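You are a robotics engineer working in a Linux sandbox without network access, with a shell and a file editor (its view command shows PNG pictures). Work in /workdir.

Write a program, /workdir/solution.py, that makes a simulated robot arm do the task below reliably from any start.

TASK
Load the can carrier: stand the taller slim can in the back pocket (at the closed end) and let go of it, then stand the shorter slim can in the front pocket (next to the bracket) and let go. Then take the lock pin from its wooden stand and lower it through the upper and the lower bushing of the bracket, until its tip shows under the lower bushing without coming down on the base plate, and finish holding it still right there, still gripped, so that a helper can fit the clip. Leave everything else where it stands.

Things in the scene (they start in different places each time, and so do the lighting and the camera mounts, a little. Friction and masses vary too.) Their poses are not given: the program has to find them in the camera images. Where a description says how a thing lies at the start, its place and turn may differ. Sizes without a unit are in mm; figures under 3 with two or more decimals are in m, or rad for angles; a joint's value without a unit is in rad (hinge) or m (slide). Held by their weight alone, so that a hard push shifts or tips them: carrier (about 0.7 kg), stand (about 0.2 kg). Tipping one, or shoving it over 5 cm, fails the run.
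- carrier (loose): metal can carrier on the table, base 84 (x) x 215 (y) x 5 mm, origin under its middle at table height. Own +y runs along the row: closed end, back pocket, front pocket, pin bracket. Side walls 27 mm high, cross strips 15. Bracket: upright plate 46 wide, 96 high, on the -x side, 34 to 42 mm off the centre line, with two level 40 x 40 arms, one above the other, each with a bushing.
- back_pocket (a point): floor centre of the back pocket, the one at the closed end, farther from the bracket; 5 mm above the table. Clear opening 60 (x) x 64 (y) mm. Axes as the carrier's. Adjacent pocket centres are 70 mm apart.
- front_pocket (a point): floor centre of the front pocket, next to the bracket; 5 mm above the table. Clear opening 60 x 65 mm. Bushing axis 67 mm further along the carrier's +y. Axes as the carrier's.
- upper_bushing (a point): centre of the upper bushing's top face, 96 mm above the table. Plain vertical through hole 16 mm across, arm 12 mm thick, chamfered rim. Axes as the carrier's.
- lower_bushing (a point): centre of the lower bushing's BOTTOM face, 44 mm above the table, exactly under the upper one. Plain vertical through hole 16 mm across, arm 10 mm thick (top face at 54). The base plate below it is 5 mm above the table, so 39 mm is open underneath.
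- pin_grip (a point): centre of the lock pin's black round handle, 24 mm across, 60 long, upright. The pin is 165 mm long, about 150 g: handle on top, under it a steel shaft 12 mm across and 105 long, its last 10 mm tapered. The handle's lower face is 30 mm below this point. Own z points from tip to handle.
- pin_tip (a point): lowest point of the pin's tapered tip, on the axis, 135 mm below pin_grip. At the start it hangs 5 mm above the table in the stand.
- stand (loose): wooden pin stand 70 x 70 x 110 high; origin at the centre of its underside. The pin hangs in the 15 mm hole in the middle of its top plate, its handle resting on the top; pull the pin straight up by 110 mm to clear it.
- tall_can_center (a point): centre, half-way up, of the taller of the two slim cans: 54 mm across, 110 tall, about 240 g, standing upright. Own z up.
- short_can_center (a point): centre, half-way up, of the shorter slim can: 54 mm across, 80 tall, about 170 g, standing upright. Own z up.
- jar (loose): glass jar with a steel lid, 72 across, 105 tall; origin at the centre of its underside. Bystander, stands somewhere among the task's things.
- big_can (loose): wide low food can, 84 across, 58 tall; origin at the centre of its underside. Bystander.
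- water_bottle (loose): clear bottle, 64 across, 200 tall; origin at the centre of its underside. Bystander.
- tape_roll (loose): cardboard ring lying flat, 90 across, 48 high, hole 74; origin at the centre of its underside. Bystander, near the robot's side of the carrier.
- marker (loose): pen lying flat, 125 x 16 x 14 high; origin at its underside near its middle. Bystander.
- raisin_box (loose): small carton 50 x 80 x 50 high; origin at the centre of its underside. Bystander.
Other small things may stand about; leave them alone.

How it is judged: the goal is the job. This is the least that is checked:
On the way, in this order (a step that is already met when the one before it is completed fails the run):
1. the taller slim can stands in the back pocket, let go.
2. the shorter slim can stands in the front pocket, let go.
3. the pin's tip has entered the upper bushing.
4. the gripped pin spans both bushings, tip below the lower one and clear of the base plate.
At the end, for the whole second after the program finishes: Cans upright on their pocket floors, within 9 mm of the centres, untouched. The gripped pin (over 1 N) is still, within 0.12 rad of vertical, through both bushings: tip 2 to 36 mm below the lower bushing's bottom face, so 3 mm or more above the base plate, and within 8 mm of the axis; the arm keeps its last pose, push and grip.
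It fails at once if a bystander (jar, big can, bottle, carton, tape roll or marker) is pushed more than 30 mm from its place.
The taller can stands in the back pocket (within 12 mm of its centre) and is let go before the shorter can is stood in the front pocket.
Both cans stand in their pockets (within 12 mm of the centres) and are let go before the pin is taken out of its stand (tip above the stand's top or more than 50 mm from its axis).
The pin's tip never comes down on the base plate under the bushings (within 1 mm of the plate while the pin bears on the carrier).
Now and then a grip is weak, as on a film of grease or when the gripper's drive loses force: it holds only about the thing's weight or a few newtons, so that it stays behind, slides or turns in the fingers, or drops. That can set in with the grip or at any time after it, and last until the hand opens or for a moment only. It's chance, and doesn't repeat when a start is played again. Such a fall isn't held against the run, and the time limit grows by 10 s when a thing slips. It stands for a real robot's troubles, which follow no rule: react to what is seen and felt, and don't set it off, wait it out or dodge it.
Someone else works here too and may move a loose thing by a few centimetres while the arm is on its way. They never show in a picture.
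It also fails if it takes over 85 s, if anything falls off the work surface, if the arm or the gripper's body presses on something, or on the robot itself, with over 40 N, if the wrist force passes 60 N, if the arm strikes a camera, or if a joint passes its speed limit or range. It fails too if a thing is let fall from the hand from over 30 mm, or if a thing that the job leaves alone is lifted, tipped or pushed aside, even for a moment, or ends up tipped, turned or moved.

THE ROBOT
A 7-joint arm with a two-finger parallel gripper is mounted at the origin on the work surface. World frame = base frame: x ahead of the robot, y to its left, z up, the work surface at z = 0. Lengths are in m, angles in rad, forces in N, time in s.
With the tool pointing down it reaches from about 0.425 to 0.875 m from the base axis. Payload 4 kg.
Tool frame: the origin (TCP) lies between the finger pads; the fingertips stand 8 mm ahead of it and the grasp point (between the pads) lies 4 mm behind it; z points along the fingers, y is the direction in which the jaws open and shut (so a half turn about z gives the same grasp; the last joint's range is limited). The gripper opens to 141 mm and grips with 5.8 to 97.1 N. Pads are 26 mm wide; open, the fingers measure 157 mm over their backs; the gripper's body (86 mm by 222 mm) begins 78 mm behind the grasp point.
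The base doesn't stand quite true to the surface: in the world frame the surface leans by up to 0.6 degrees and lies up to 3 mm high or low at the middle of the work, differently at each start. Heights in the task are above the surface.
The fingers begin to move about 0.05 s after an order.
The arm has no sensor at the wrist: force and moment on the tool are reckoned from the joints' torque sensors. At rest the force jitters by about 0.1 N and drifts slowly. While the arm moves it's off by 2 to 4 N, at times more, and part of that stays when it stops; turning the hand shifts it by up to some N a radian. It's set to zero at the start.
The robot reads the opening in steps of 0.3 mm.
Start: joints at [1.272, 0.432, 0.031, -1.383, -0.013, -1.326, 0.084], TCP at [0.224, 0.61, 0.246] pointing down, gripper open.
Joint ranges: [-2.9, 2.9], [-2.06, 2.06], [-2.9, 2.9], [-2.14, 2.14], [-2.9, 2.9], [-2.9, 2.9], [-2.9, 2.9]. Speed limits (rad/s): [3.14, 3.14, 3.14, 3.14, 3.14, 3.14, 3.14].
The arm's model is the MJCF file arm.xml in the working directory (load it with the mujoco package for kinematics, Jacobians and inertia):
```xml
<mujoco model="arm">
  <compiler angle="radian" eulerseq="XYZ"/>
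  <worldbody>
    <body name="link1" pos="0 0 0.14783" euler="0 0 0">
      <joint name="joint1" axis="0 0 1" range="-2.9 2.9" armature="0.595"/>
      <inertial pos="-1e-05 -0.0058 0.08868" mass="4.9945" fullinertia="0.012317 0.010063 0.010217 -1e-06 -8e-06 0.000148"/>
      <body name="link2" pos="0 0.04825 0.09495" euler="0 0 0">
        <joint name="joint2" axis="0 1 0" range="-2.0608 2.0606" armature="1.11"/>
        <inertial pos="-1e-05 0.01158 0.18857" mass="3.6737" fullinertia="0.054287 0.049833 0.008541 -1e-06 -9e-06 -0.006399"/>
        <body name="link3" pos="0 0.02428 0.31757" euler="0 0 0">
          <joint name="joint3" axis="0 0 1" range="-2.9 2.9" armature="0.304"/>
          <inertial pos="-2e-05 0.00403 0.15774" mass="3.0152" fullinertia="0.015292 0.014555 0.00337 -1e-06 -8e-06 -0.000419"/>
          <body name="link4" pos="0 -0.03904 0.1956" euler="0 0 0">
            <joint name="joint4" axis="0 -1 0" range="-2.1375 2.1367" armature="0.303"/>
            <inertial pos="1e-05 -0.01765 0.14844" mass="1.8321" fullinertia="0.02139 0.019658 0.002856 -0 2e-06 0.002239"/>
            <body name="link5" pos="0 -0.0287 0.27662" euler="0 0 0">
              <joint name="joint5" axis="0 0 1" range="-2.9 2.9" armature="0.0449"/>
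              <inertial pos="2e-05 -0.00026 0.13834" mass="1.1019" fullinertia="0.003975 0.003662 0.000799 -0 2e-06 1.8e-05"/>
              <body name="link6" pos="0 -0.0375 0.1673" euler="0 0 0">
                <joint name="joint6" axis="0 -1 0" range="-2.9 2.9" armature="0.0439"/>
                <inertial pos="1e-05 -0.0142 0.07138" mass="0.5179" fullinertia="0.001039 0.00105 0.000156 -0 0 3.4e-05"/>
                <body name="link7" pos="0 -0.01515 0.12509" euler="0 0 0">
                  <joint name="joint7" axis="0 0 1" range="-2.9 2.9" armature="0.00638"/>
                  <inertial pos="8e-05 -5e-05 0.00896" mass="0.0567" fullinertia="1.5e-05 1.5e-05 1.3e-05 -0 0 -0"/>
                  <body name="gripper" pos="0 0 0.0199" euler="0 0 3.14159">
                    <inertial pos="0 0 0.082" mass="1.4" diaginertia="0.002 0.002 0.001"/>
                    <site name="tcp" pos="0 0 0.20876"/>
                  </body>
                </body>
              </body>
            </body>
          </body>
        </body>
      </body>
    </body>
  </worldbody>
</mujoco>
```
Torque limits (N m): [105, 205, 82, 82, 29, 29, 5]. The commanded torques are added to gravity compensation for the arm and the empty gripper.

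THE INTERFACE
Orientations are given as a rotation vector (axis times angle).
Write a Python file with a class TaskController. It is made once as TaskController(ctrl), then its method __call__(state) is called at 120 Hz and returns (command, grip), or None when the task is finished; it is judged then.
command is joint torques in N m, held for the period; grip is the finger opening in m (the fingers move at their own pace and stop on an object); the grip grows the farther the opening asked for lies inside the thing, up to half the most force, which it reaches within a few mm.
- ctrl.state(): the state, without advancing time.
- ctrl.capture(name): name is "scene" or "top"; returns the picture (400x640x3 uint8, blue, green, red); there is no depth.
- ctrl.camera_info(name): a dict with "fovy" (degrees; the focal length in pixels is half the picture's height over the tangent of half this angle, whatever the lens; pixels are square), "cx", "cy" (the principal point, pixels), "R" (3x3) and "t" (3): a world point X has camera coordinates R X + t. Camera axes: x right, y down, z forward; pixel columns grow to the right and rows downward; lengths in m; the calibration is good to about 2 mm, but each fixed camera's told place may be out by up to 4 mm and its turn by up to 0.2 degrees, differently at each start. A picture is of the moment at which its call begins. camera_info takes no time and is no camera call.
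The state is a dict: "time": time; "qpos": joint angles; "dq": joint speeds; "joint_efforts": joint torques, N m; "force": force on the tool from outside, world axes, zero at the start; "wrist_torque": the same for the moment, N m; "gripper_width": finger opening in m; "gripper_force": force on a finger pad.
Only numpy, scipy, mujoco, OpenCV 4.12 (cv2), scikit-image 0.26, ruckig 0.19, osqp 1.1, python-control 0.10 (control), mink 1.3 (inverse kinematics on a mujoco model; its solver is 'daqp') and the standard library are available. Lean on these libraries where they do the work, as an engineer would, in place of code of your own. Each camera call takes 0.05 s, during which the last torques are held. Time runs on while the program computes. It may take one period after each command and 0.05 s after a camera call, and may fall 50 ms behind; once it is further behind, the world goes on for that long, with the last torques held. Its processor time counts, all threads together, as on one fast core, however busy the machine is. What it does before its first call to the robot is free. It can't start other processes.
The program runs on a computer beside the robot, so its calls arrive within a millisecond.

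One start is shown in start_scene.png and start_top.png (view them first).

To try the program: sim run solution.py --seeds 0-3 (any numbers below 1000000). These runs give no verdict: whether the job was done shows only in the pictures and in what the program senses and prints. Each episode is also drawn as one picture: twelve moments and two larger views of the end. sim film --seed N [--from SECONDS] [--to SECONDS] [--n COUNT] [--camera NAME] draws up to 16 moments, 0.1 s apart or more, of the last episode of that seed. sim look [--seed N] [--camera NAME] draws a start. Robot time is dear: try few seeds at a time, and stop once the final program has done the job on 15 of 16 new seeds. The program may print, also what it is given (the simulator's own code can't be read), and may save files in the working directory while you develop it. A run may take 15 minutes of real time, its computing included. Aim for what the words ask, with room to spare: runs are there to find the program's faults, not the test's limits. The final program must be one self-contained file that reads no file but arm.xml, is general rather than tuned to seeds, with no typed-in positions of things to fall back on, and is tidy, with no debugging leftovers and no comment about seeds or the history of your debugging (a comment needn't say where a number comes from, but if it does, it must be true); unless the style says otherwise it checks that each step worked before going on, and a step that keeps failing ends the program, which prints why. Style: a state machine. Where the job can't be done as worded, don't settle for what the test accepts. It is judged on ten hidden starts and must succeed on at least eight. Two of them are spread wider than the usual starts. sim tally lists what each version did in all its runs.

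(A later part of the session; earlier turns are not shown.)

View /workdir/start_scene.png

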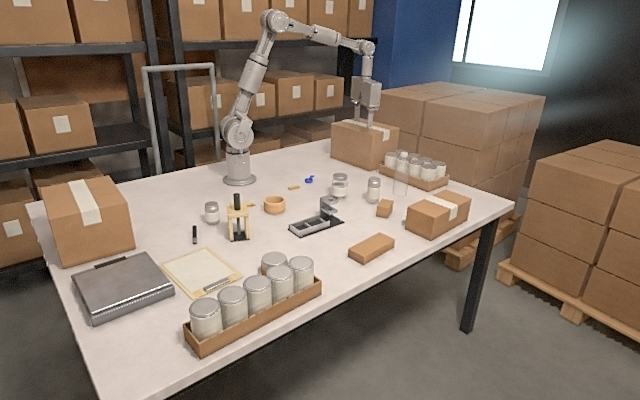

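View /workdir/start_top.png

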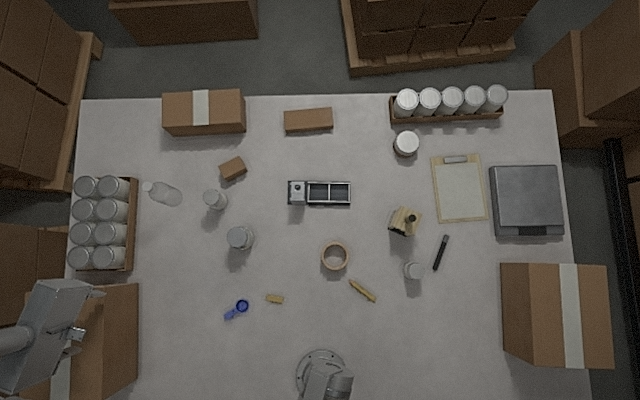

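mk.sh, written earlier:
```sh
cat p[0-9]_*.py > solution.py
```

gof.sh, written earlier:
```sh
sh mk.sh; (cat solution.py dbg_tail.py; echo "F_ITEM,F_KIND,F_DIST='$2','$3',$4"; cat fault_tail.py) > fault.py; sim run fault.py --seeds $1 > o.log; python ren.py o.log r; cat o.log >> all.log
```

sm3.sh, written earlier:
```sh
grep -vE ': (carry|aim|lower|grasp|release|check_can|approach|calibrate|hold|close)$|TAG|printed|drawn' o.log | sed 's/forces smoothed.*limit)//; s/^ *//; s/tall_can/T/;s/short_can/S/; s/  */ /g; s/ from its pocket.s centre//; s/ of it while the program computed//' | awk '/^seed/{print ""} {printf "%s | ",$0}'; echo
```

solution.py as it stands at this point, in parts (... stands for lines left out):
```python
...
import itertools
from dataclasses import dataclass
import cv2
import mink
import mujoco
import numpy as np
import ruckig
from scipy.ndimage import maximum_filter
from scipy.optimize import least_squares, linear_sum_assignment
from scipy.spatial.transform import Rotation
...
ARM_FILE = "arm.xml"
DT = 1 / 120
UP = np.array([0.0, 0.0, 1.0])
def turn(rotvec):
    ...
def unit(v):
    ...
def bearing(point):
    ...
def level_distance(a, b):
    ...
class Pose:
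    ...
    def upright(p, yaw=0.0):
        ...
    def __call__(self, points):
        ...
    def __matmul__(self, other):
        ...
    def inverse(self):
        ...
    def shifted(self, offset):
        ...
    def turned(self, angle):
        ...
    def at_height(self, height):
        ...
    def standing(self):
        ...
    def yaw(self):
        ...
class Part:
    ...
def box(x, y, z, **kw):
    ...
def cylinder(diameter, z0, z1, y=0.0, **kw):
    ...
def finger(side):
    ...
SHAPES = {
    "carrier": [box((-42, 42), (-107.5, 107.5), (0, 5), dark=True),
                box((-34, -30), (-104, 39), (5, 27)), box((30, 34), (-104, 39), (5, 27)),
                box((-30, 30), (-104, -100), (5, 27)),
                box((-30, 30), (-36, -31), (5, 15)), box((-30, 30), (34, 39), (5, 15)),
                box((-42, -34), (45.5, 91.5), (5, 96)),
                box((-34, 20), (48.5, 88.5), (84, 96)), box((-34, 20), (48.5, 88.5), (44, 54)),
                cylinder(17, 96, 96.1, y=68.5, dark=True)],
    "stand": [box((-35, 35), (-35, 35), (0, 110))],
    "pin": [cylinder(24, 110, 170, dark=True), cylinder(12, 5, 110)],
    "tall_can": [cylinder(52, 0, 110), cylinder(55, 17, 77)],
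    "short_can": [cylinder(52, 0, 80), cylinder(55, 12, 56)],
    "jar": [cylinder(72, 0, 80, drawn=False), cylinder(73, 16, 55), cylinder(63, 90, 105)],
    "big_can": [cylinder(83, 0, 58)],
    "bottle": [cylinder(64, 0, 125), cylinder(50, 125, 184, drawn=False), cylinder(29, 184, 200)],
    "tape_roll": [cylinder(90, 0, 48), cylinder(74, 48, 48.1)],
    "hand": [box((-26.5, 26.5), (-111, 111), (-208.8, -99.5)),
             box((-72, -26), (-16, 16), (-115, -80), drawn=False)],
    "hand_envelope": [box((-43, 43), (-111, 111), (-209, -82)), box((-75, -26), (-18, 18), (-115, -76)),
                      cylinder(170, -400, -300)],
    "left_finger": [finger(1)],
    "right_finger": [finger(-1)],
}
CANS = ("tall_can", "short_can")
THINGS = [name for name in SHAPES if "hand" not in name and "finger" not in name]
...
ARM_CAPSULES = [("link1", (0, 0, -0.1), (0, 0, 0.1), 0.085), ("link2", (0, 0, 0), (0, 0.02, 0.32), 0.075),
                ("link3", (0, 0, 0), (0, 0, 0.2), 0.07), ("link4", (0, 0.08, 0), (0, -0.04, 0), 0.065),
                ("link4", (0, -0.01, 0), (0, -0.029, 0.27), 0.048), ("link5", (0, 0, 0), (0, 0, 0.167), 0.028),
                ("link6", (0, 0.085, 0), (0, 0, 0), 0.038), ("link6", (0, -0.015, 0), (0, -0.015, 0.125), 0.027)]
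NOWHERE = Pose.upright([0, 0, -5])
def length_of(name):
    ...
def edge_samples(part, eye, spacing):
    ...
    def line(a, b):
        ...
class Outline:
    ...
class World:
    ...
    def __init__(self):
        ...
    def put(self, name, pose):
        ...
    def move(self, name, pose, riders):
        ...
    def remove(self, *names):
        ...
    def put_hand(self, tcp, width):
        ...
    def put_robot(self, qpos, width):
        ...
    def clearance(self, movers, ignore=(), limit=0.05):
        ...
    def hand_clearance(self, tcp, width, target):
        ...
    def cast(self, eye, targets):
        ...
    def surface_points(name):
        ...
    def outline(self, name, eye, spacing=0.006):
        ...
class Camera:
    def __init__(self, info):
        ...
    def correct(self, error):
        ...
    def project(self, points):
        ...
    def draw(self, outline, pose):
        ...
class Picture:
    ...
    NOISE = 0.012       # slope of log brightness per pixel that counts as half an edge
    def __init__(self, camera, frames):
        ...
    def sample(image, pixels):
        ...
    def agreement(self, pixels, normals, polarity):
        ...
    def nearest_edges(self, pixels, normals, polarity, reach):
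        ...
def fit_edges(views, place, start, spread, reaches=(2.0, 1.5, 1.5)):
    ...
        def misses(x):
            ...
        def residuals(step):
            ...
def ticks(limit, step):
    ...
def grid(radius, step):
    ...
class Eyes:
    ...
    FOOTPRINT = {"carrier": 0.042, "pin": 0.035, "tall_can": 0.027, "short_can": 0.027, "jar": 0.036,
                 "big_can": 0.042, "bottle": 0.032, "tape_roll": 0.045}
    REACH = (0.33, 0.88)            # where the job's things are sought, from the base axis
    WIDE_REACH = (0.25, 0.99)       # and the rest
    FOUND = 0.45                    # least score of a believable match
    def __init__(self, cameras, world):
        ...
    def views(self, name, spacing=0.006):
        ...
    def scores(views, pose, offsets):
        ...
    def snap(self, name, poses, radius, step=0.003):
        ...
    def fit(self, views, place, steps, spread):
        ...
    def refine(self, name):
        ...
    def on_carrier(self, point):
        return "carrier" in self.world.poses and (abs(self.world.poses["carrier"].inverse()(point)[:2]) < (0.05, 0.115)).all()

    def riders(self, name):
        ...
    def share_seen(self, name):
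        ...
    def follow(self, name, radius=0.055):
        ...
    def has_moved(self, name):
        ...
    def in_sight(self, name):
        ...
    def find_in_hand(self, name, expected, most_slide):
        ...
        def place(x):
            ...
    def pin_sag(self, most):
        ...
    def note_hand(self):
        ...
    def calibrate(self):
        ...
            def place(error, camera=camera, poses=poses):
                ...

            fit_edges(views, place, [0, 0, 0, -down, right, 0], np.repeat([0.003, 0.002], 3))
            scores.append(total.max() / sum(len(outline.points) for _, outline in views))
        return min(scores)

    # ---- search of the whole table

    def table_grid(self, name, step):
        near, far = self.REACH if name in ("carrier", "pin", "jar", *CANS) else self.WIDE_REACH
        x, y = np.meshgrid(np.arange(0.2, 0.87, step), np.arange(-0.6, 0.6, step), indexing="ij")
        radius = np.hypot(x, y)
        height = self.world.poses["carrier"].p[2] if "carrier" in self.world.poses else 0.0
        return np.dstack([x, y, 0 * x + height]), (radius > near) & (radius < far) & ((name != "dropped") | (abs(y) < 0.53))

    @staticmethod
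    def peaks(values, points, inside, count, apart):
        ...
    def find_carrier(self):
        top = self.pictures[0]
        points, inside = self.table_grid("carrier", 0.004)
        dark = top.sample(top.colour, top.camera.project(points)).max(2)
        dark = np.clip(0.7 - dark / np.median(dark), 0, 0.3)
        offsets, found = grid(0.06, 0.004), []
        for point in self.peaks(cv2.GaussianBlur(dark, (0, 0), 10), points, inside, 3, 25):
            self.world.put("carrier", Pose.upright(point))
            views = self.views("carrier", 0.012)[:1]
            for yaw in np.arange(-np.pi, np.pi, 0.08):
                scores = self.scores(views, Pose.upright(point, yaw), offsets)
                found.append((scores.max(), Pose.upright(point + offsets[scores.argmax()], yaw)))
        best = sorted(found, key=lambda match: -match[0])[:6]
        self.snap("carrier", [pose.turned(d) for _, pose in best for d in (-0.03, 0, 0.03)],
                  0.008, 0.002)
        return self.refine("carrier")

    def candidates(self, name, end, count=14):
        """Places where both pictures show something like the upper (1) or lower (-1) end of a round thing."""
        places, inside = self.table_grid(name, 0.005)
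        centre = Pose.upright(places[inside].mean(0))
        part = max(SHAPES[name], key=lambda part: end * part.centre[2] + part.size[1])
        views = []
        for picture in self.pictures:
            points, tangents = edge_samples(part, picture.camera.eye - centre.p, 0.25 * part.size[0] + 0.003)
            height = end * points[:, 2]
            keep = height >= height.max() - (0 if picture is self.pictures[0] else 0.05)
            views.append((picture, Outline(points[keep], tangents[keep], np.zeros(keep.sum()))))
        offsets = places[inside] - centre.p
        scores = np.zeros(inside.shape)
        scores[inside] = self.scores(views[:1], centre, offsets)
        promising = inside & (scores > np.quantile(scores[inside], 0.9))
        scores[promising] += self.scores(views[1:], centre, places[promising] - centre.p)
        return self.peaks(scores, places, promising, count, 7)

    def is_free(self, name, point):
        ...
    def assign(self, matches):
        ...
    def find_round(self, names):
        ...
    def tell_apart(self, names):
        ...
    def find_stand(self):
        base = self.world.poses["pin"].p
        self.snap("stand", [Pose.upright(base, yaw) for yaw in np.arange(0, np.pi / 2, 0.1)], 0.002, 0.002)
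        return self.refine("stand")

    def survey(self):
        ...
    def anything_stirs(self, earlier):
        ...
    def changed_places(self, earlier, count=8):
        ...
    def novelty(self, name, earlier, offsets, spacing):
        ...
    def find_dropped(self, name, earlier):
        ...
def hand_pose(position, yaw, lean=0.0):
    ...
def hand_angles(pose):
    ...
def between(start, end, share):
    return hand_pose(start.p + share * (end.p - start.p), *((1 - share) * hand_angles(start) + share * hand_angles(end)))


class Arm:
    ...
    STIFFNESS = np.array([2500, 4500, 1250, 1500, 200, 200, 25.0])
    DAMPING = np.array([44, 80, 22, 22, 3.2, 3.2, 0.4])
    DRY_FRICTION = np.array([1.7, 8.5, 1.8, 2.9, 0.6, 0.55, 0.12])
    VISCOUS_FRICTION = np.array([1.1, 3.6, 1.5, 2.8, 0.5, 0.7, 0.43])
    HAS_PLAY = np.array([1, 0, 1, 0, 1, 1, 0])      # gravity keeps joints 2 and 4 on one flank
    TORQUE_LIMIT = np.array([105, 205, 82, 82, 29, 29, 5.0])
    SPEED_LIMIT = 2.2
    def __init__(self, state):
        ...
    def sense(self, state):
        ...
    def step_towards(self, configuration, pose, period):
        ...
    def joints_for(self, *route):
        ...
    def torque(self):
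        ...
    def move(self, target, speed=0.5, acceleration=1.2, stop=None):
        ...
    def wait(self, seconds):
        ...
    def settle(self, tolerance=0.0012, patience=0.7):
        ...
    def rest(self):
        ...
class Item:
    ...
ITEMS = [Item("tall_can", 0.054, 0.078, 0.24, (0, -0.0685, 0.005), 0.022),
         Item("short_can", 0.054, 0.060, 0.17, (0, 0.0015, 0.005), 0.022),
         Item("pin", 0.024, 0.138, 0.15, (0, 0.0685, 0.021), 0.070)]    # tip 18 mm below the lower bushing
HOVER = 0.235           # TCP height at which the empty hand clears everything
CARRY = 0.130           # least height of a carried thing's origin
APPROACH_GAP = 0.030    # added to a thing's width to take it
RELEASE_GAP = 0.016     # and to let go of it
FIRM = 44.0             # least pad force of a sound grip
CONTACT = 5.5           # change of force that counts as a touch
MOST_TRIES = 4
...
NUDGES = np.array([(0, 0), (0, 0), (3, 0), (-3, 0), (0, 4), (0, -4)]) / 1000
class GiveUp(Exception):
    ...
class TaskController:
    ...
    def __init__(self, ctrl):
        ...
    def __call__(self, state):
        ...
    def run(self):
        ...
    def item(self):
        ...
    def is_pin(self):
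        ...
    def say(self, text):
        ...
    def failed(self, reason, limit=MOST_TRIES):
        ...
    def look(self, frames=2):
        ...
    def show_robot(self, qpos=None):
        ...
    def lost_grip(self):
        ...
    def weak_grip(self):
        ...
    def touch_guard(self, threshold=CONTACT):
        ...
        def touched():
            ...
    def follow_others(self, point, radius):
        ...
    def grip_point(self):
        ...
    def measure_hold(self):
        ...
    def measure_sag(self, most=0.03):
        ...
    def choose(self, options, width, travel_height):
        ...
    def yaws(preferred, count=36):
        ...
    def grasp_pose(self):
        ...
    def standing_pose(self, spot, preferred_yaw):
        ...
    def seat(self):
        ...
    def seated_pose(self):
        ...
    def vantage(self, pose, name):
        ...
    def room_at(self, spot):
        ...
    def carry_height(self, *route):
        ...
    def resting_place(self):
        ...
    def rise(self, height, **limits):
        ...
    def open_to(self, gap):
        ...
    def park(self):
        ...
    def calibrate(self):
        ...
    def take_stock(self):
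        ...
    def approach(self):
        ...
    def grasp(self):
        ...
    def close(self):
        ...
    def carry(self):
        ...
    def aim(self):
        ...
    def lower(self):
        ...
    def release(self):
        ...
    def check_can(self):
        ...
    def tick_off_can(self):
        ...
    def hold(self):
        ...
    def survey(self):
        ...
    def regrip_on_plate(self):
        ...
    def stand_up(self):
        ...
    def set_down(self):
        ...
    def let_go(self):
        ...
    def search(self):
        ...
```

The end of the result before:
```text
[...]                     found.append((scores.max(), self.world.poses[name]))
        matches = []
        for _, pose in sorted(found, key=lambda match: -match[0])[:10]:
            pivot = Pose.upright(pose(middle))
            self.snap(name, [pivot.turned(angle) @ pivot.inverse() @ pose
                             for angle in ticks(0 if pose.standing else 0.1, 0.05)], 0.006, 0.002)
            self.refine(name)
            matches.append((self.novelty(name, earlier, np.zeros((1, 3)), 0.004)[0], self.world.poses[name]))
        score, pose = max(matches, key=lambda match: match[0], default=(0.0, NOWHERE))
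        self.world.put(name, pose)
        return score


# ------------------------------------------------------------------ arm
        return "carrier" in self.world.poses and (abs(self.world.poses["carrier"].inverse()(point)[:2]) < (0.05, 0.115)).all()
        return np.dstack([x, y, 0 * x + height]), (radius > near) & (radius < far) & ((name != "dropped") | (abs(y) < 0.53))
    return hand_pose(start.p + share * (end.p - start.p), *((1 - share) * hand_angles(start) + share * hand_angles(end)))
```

```bash
cd /workdir; python - <<'E'
def sub(t,a,b):
    assert a in t,a
    return t.replace(a,b)
t=open('p3_eyes.py').read()
t=sub(t,'''        return "carrier" in self.world.poses and (abs(self.world.poses["carrier"].inverse()(point)[:2]) < (0.05, 0.115)).all()
''','''        carrier = self.world.poses.get("carrier")
        return carrier is not None and (abs(carrier.inverse()(point)[:2]) < (0.05, 0.115)).all()
''')
t=sub(t,'''        return np.dstack([x, y, 0 * x + height]), (radius > near) & (radius < far) & ((name != "dropped") | (abs(y) < 0.53))
''','''        inside = (radius > near) & (radius < far)
        if name == "dropped":       # leaves out the parked hand
            inside &= abs(y) < 0.53
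        return np.dstack([x, y, 0 * x + height]), inside
''')
t=sub(t,'''    def table_grid(self, name, step):
''','''    def table_grid(self, name, step):
        """Points on the table, and a mask of those at which a thing is sought."""
''')
t=sub(t,'''(-0.03, 0, 0.03)],
                  0.008, 0.002)''','''(-0.03, 0, 0.03)], 0.008, 0.002)''')
t=sub(t,"def candidates(self, name, end, count=14):","def candidates(self, name, end):")
t=sub(t,"promising, count, 7)",'promising, 30 if name == "pin" else 14, 7)')
t=sub(t,'''        base = self.world.poses["pin"].p
''','''        base = self.world.poses.get("pin", NOWHERE).p
''')
open('p3_eyes.py','w').write(t)
t=open('p4_arm.py').read()
t=sub(t,"    return hand_pose(start.p + share * (end.p - start.p), *((1 - share) * hand_angles(start) + share * hand_angles(end)))","    angles = (1 - share) * hand_angles(start) + share * hand_angles(end)\n    return hand_pose(start.p + share * (end.p - start.p), *angles)")
open('p4_arm.py','w').write(t)
E
sh mk.sh; cat > f2_tail.py <<'E'

_Dev = TaskController
class TaskController(_Dev):
    seen=set(); t0=None; bias=0; weak=False
    def once(s,k):
        if k in s.seen: return False
        s.seen.add(k); print('FAULT',k); return True
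    def aim(s):
        if MODE=='moved' and s.item.name!='tall_can' and s.once('carrier'+s.item.name):
            s.world.move('carrier',s.world.poses['carrier'].shifted(np.array([.025,-.02,0])).turned(.12),s.eyes.riders('carrier'))
        return (yield from super().aim())
    def approach(s):
        if MODE=='moved' and s.item.name!='tall_can' and s.once('item'+s.item.name):
            n=s.item.name; s.world.move(n,s.world.poses[n].shifted(np.array([-.02,.028,0])),s.eyes.riders(n))
        return (yield from super().approach())
    def seat(s):
        p=super().seat()
        if MODE=='rim' and s.misses==0 and s.item.name!='short_can': p=p+[.012 if s.is_pin else .008,0,0]
        return p
    def hold(s):
        if MODE=='slide' and s.once('slide'): s.t0=s.arm.state['time']
        return (yield from super().hold())
    def __call__(s,st):
        r=super().__call__(st)
        if r and s.t0 and st['time']<s.t0+.22: r=(r[0],s.item.width+.002)
        return r
E
for m in moved:36 rim:37 slide:38; do (cat solution.py dbg_tail.py; echo "MODE='${m%:*}'"; cat f2_tail.py) > fault.py; sim run fault.py --seeds ${m#*:} > o.log; cat o.log >> all.log; sh sm3.sh; done
sh gof.sh 0,6 short_can drop 0.04; sh sm3.sh; sh gof.sh 5,11 pin drop 0.09; sh sm3.sh; sh gof.sh 0,13 tall_can drop 0.05; sh sm3.sh
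```

```text

seed 36: ran (46.03 s, 2.9 s) | peaks (: {'wrist_N': 10.27, 'joint_speed': 0.59} | 19.7 s T: stands 1 mm | FAULT itemS | 21.0 s S: has moved 34 mm | FAULT carrierS | 32.2 s S: stands 1 mm | FAULT itempin | 34.0 s pin: has moved 34 mm | FAULT carrierpin | 44.3 s pin: tip 18 mm below the lower bushing, gripped with 49 N | 44.5 s pin: done, held through both bushings | 1 run | 

seed 37: ran (57.53 s, 3.48 s) | peaks (: {'wrist_N': 10.2, 'joint_speed': 0.63} | 17.4 s T: stopped above its seat | 25.4 s T: stands 1 mm | 39.7 s S: stands 1 mm | 48.9 s pin: stopped above its seat | 55.8 s pin: tip 20 mm below the lower bushing, gripped with 49 N | 56.0 s pin: done, held through both bushings | 1 run | 

seed 38: ran (55.76 s, 3.15 s) | peaks (: {'wrist_N': 23.01, 'joint_speed': 0.6}; upsets: ['T was moved 34 mm at 4.3 s'] | 8.0 s T: has moved 35 mm | 8.0 s T: moved out of the top camera's sight | 20.1 s T: stands 2 mm | 34.5 s S: stands 2 mm | 37.7 s pin: the hand touched something on the way down | 40.3 s pin: the hand touched something on the way down | 41.3 s pin: has moved 20 mm | 41.3 s pin: moved out of the top camera's sight | FAULT slide | 52.1 s pin: the pin has slid in the fingers | 54.0 s pin: tip 19 mm below the lower bushing, gripped with 49 N | 54.2 s pin: done, held through both bushings | 1 run | 

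seed 0: ran (42.42 s, 3.56 s) | peaks (: {'wrist_N': 13.12, 'joint_speed': 0.6} | 20.9 s T: stands 4 mm | FAULT drop 26.3333 [513.3 362.5 194.4] | 26.5 s S: the grip is weak | 26.5 s S: set_down | 26.9 s S: let_go | 26.9 s S: slipped out of the fingers | 27.2 s S: search | 39.6 s S: stand_up | 40.9 s S: set_down | 41.0 s S: giving up: the hand can't get there without touching something | 
seed 6: ran (39.16 s, 3.63 s) | peaks (: {'wrist_N': 11.45, 'joint_speed': 0.59} | 20.2 s T: stands 1 mm | FAULT drop 25.9417 [553. 342.4 193.9] | 26.1 s S: the grip is weak | 26.1 s S: set_down | 26.5 s S: let_go | 26.5 s S: slipped out of the fingers | 26.8 s S: search | 36.3 s S: stand_up | 37.6 s S: set_down | 37.7 s S: giving up: the hand can't get there without touching something | 2 run | 

seed 5: ran (69.75 s, 5.2 s) | peaks (: {'wrist_N': 13.15, 'joint_speed': 0.61} | 11.0 s T: the grip is weak | 11.0 s T: set_down | 24.9 s T: stands 1 mm | 39.3 s S: stands 1 mm | FAULT drop 45.425 [ 485. -256. 267.7] | 45.6 s pin: the grip is weak | 45.6 s pin: set_down | 45.9 s pin: let_go | 45.9 s pin: slipped out of the fingers | 46.2 s pin: search | 68.0 s pin: tip 16 mm below the lower bushing, gripped with 49 N | 68.2 s pin: done, held through both bushings | 
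seed 11: ran (48.77 s, 4.44 s) | peaks (: {'wrist_N': 12.12, 'joint_speed': 0.63} | 20.6 s T: stands 5 mm | 34.8 s S: stands 3 mm | FAULT drop 41.9417 [ 376.1 -196.1 266.6] | 42.1 s pin: the grip is weak | 42.1 s pin: set_down | 42.5 s pin: let_go | 42.5 s pin: slipped out of the fingers | 42.8 s pin: search | 47.3 s pin: giving up: the hand can't get there without touching something | 2 run | 

seed 0: ran (75.18 s, 4.85 s) | peaks (: {'wrist_N': 17.34, 'joint_speed': 0.65} | FAULT drop 13.2333 [414.6 133.5 212.4] | 13.4 s T: the grip is weak | 13.4 s T: set_down | 13.8 s T: let_go | 13.8 s T: slipped out of the fingers | 14.1 s T: search | 24.8 s T: stand_up | 26.1 s T: set_down | 48.1 s T: stands 3 mm | 60.8 s S: stands 3 mm | 73.4 s pin: tip 19 mm below the lower bushing, gripped with 49 N | 73.6 s pin: done, held through both bushings | 
seed 13: ran (73.0 s, 5.56 s) | peaks (: {'wrist_N': 19.91, 'joint_speed': 0.65}; upsets: ['T was moved 32 mm at 4.2 s'] | 7.8 s T: has moved 31 mm | 7.8 s T: moved out of the top camera's sight | FAULT drop 13.0417 [ 500.9 -280.7 209.4] | 13.2 s T: the grip is weak | 13.2 s T: set_down | 13.6 s T: let_go | 13.6 s T: slipped out of the fingers | 13.9 s T: search | 25.0 s T: stand_up | 26.3 s T: set_down | 44.4 s T: stopped above its seat | 49.9 s T: stopped above its seat | 55.2 s T: stopped above its seat | 60.6 s T: stopped above its seat | 66.2 s T: stopped above its seat | 71.4 s T: giving up: stopped above its seat (6 times) | 2 run |
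```

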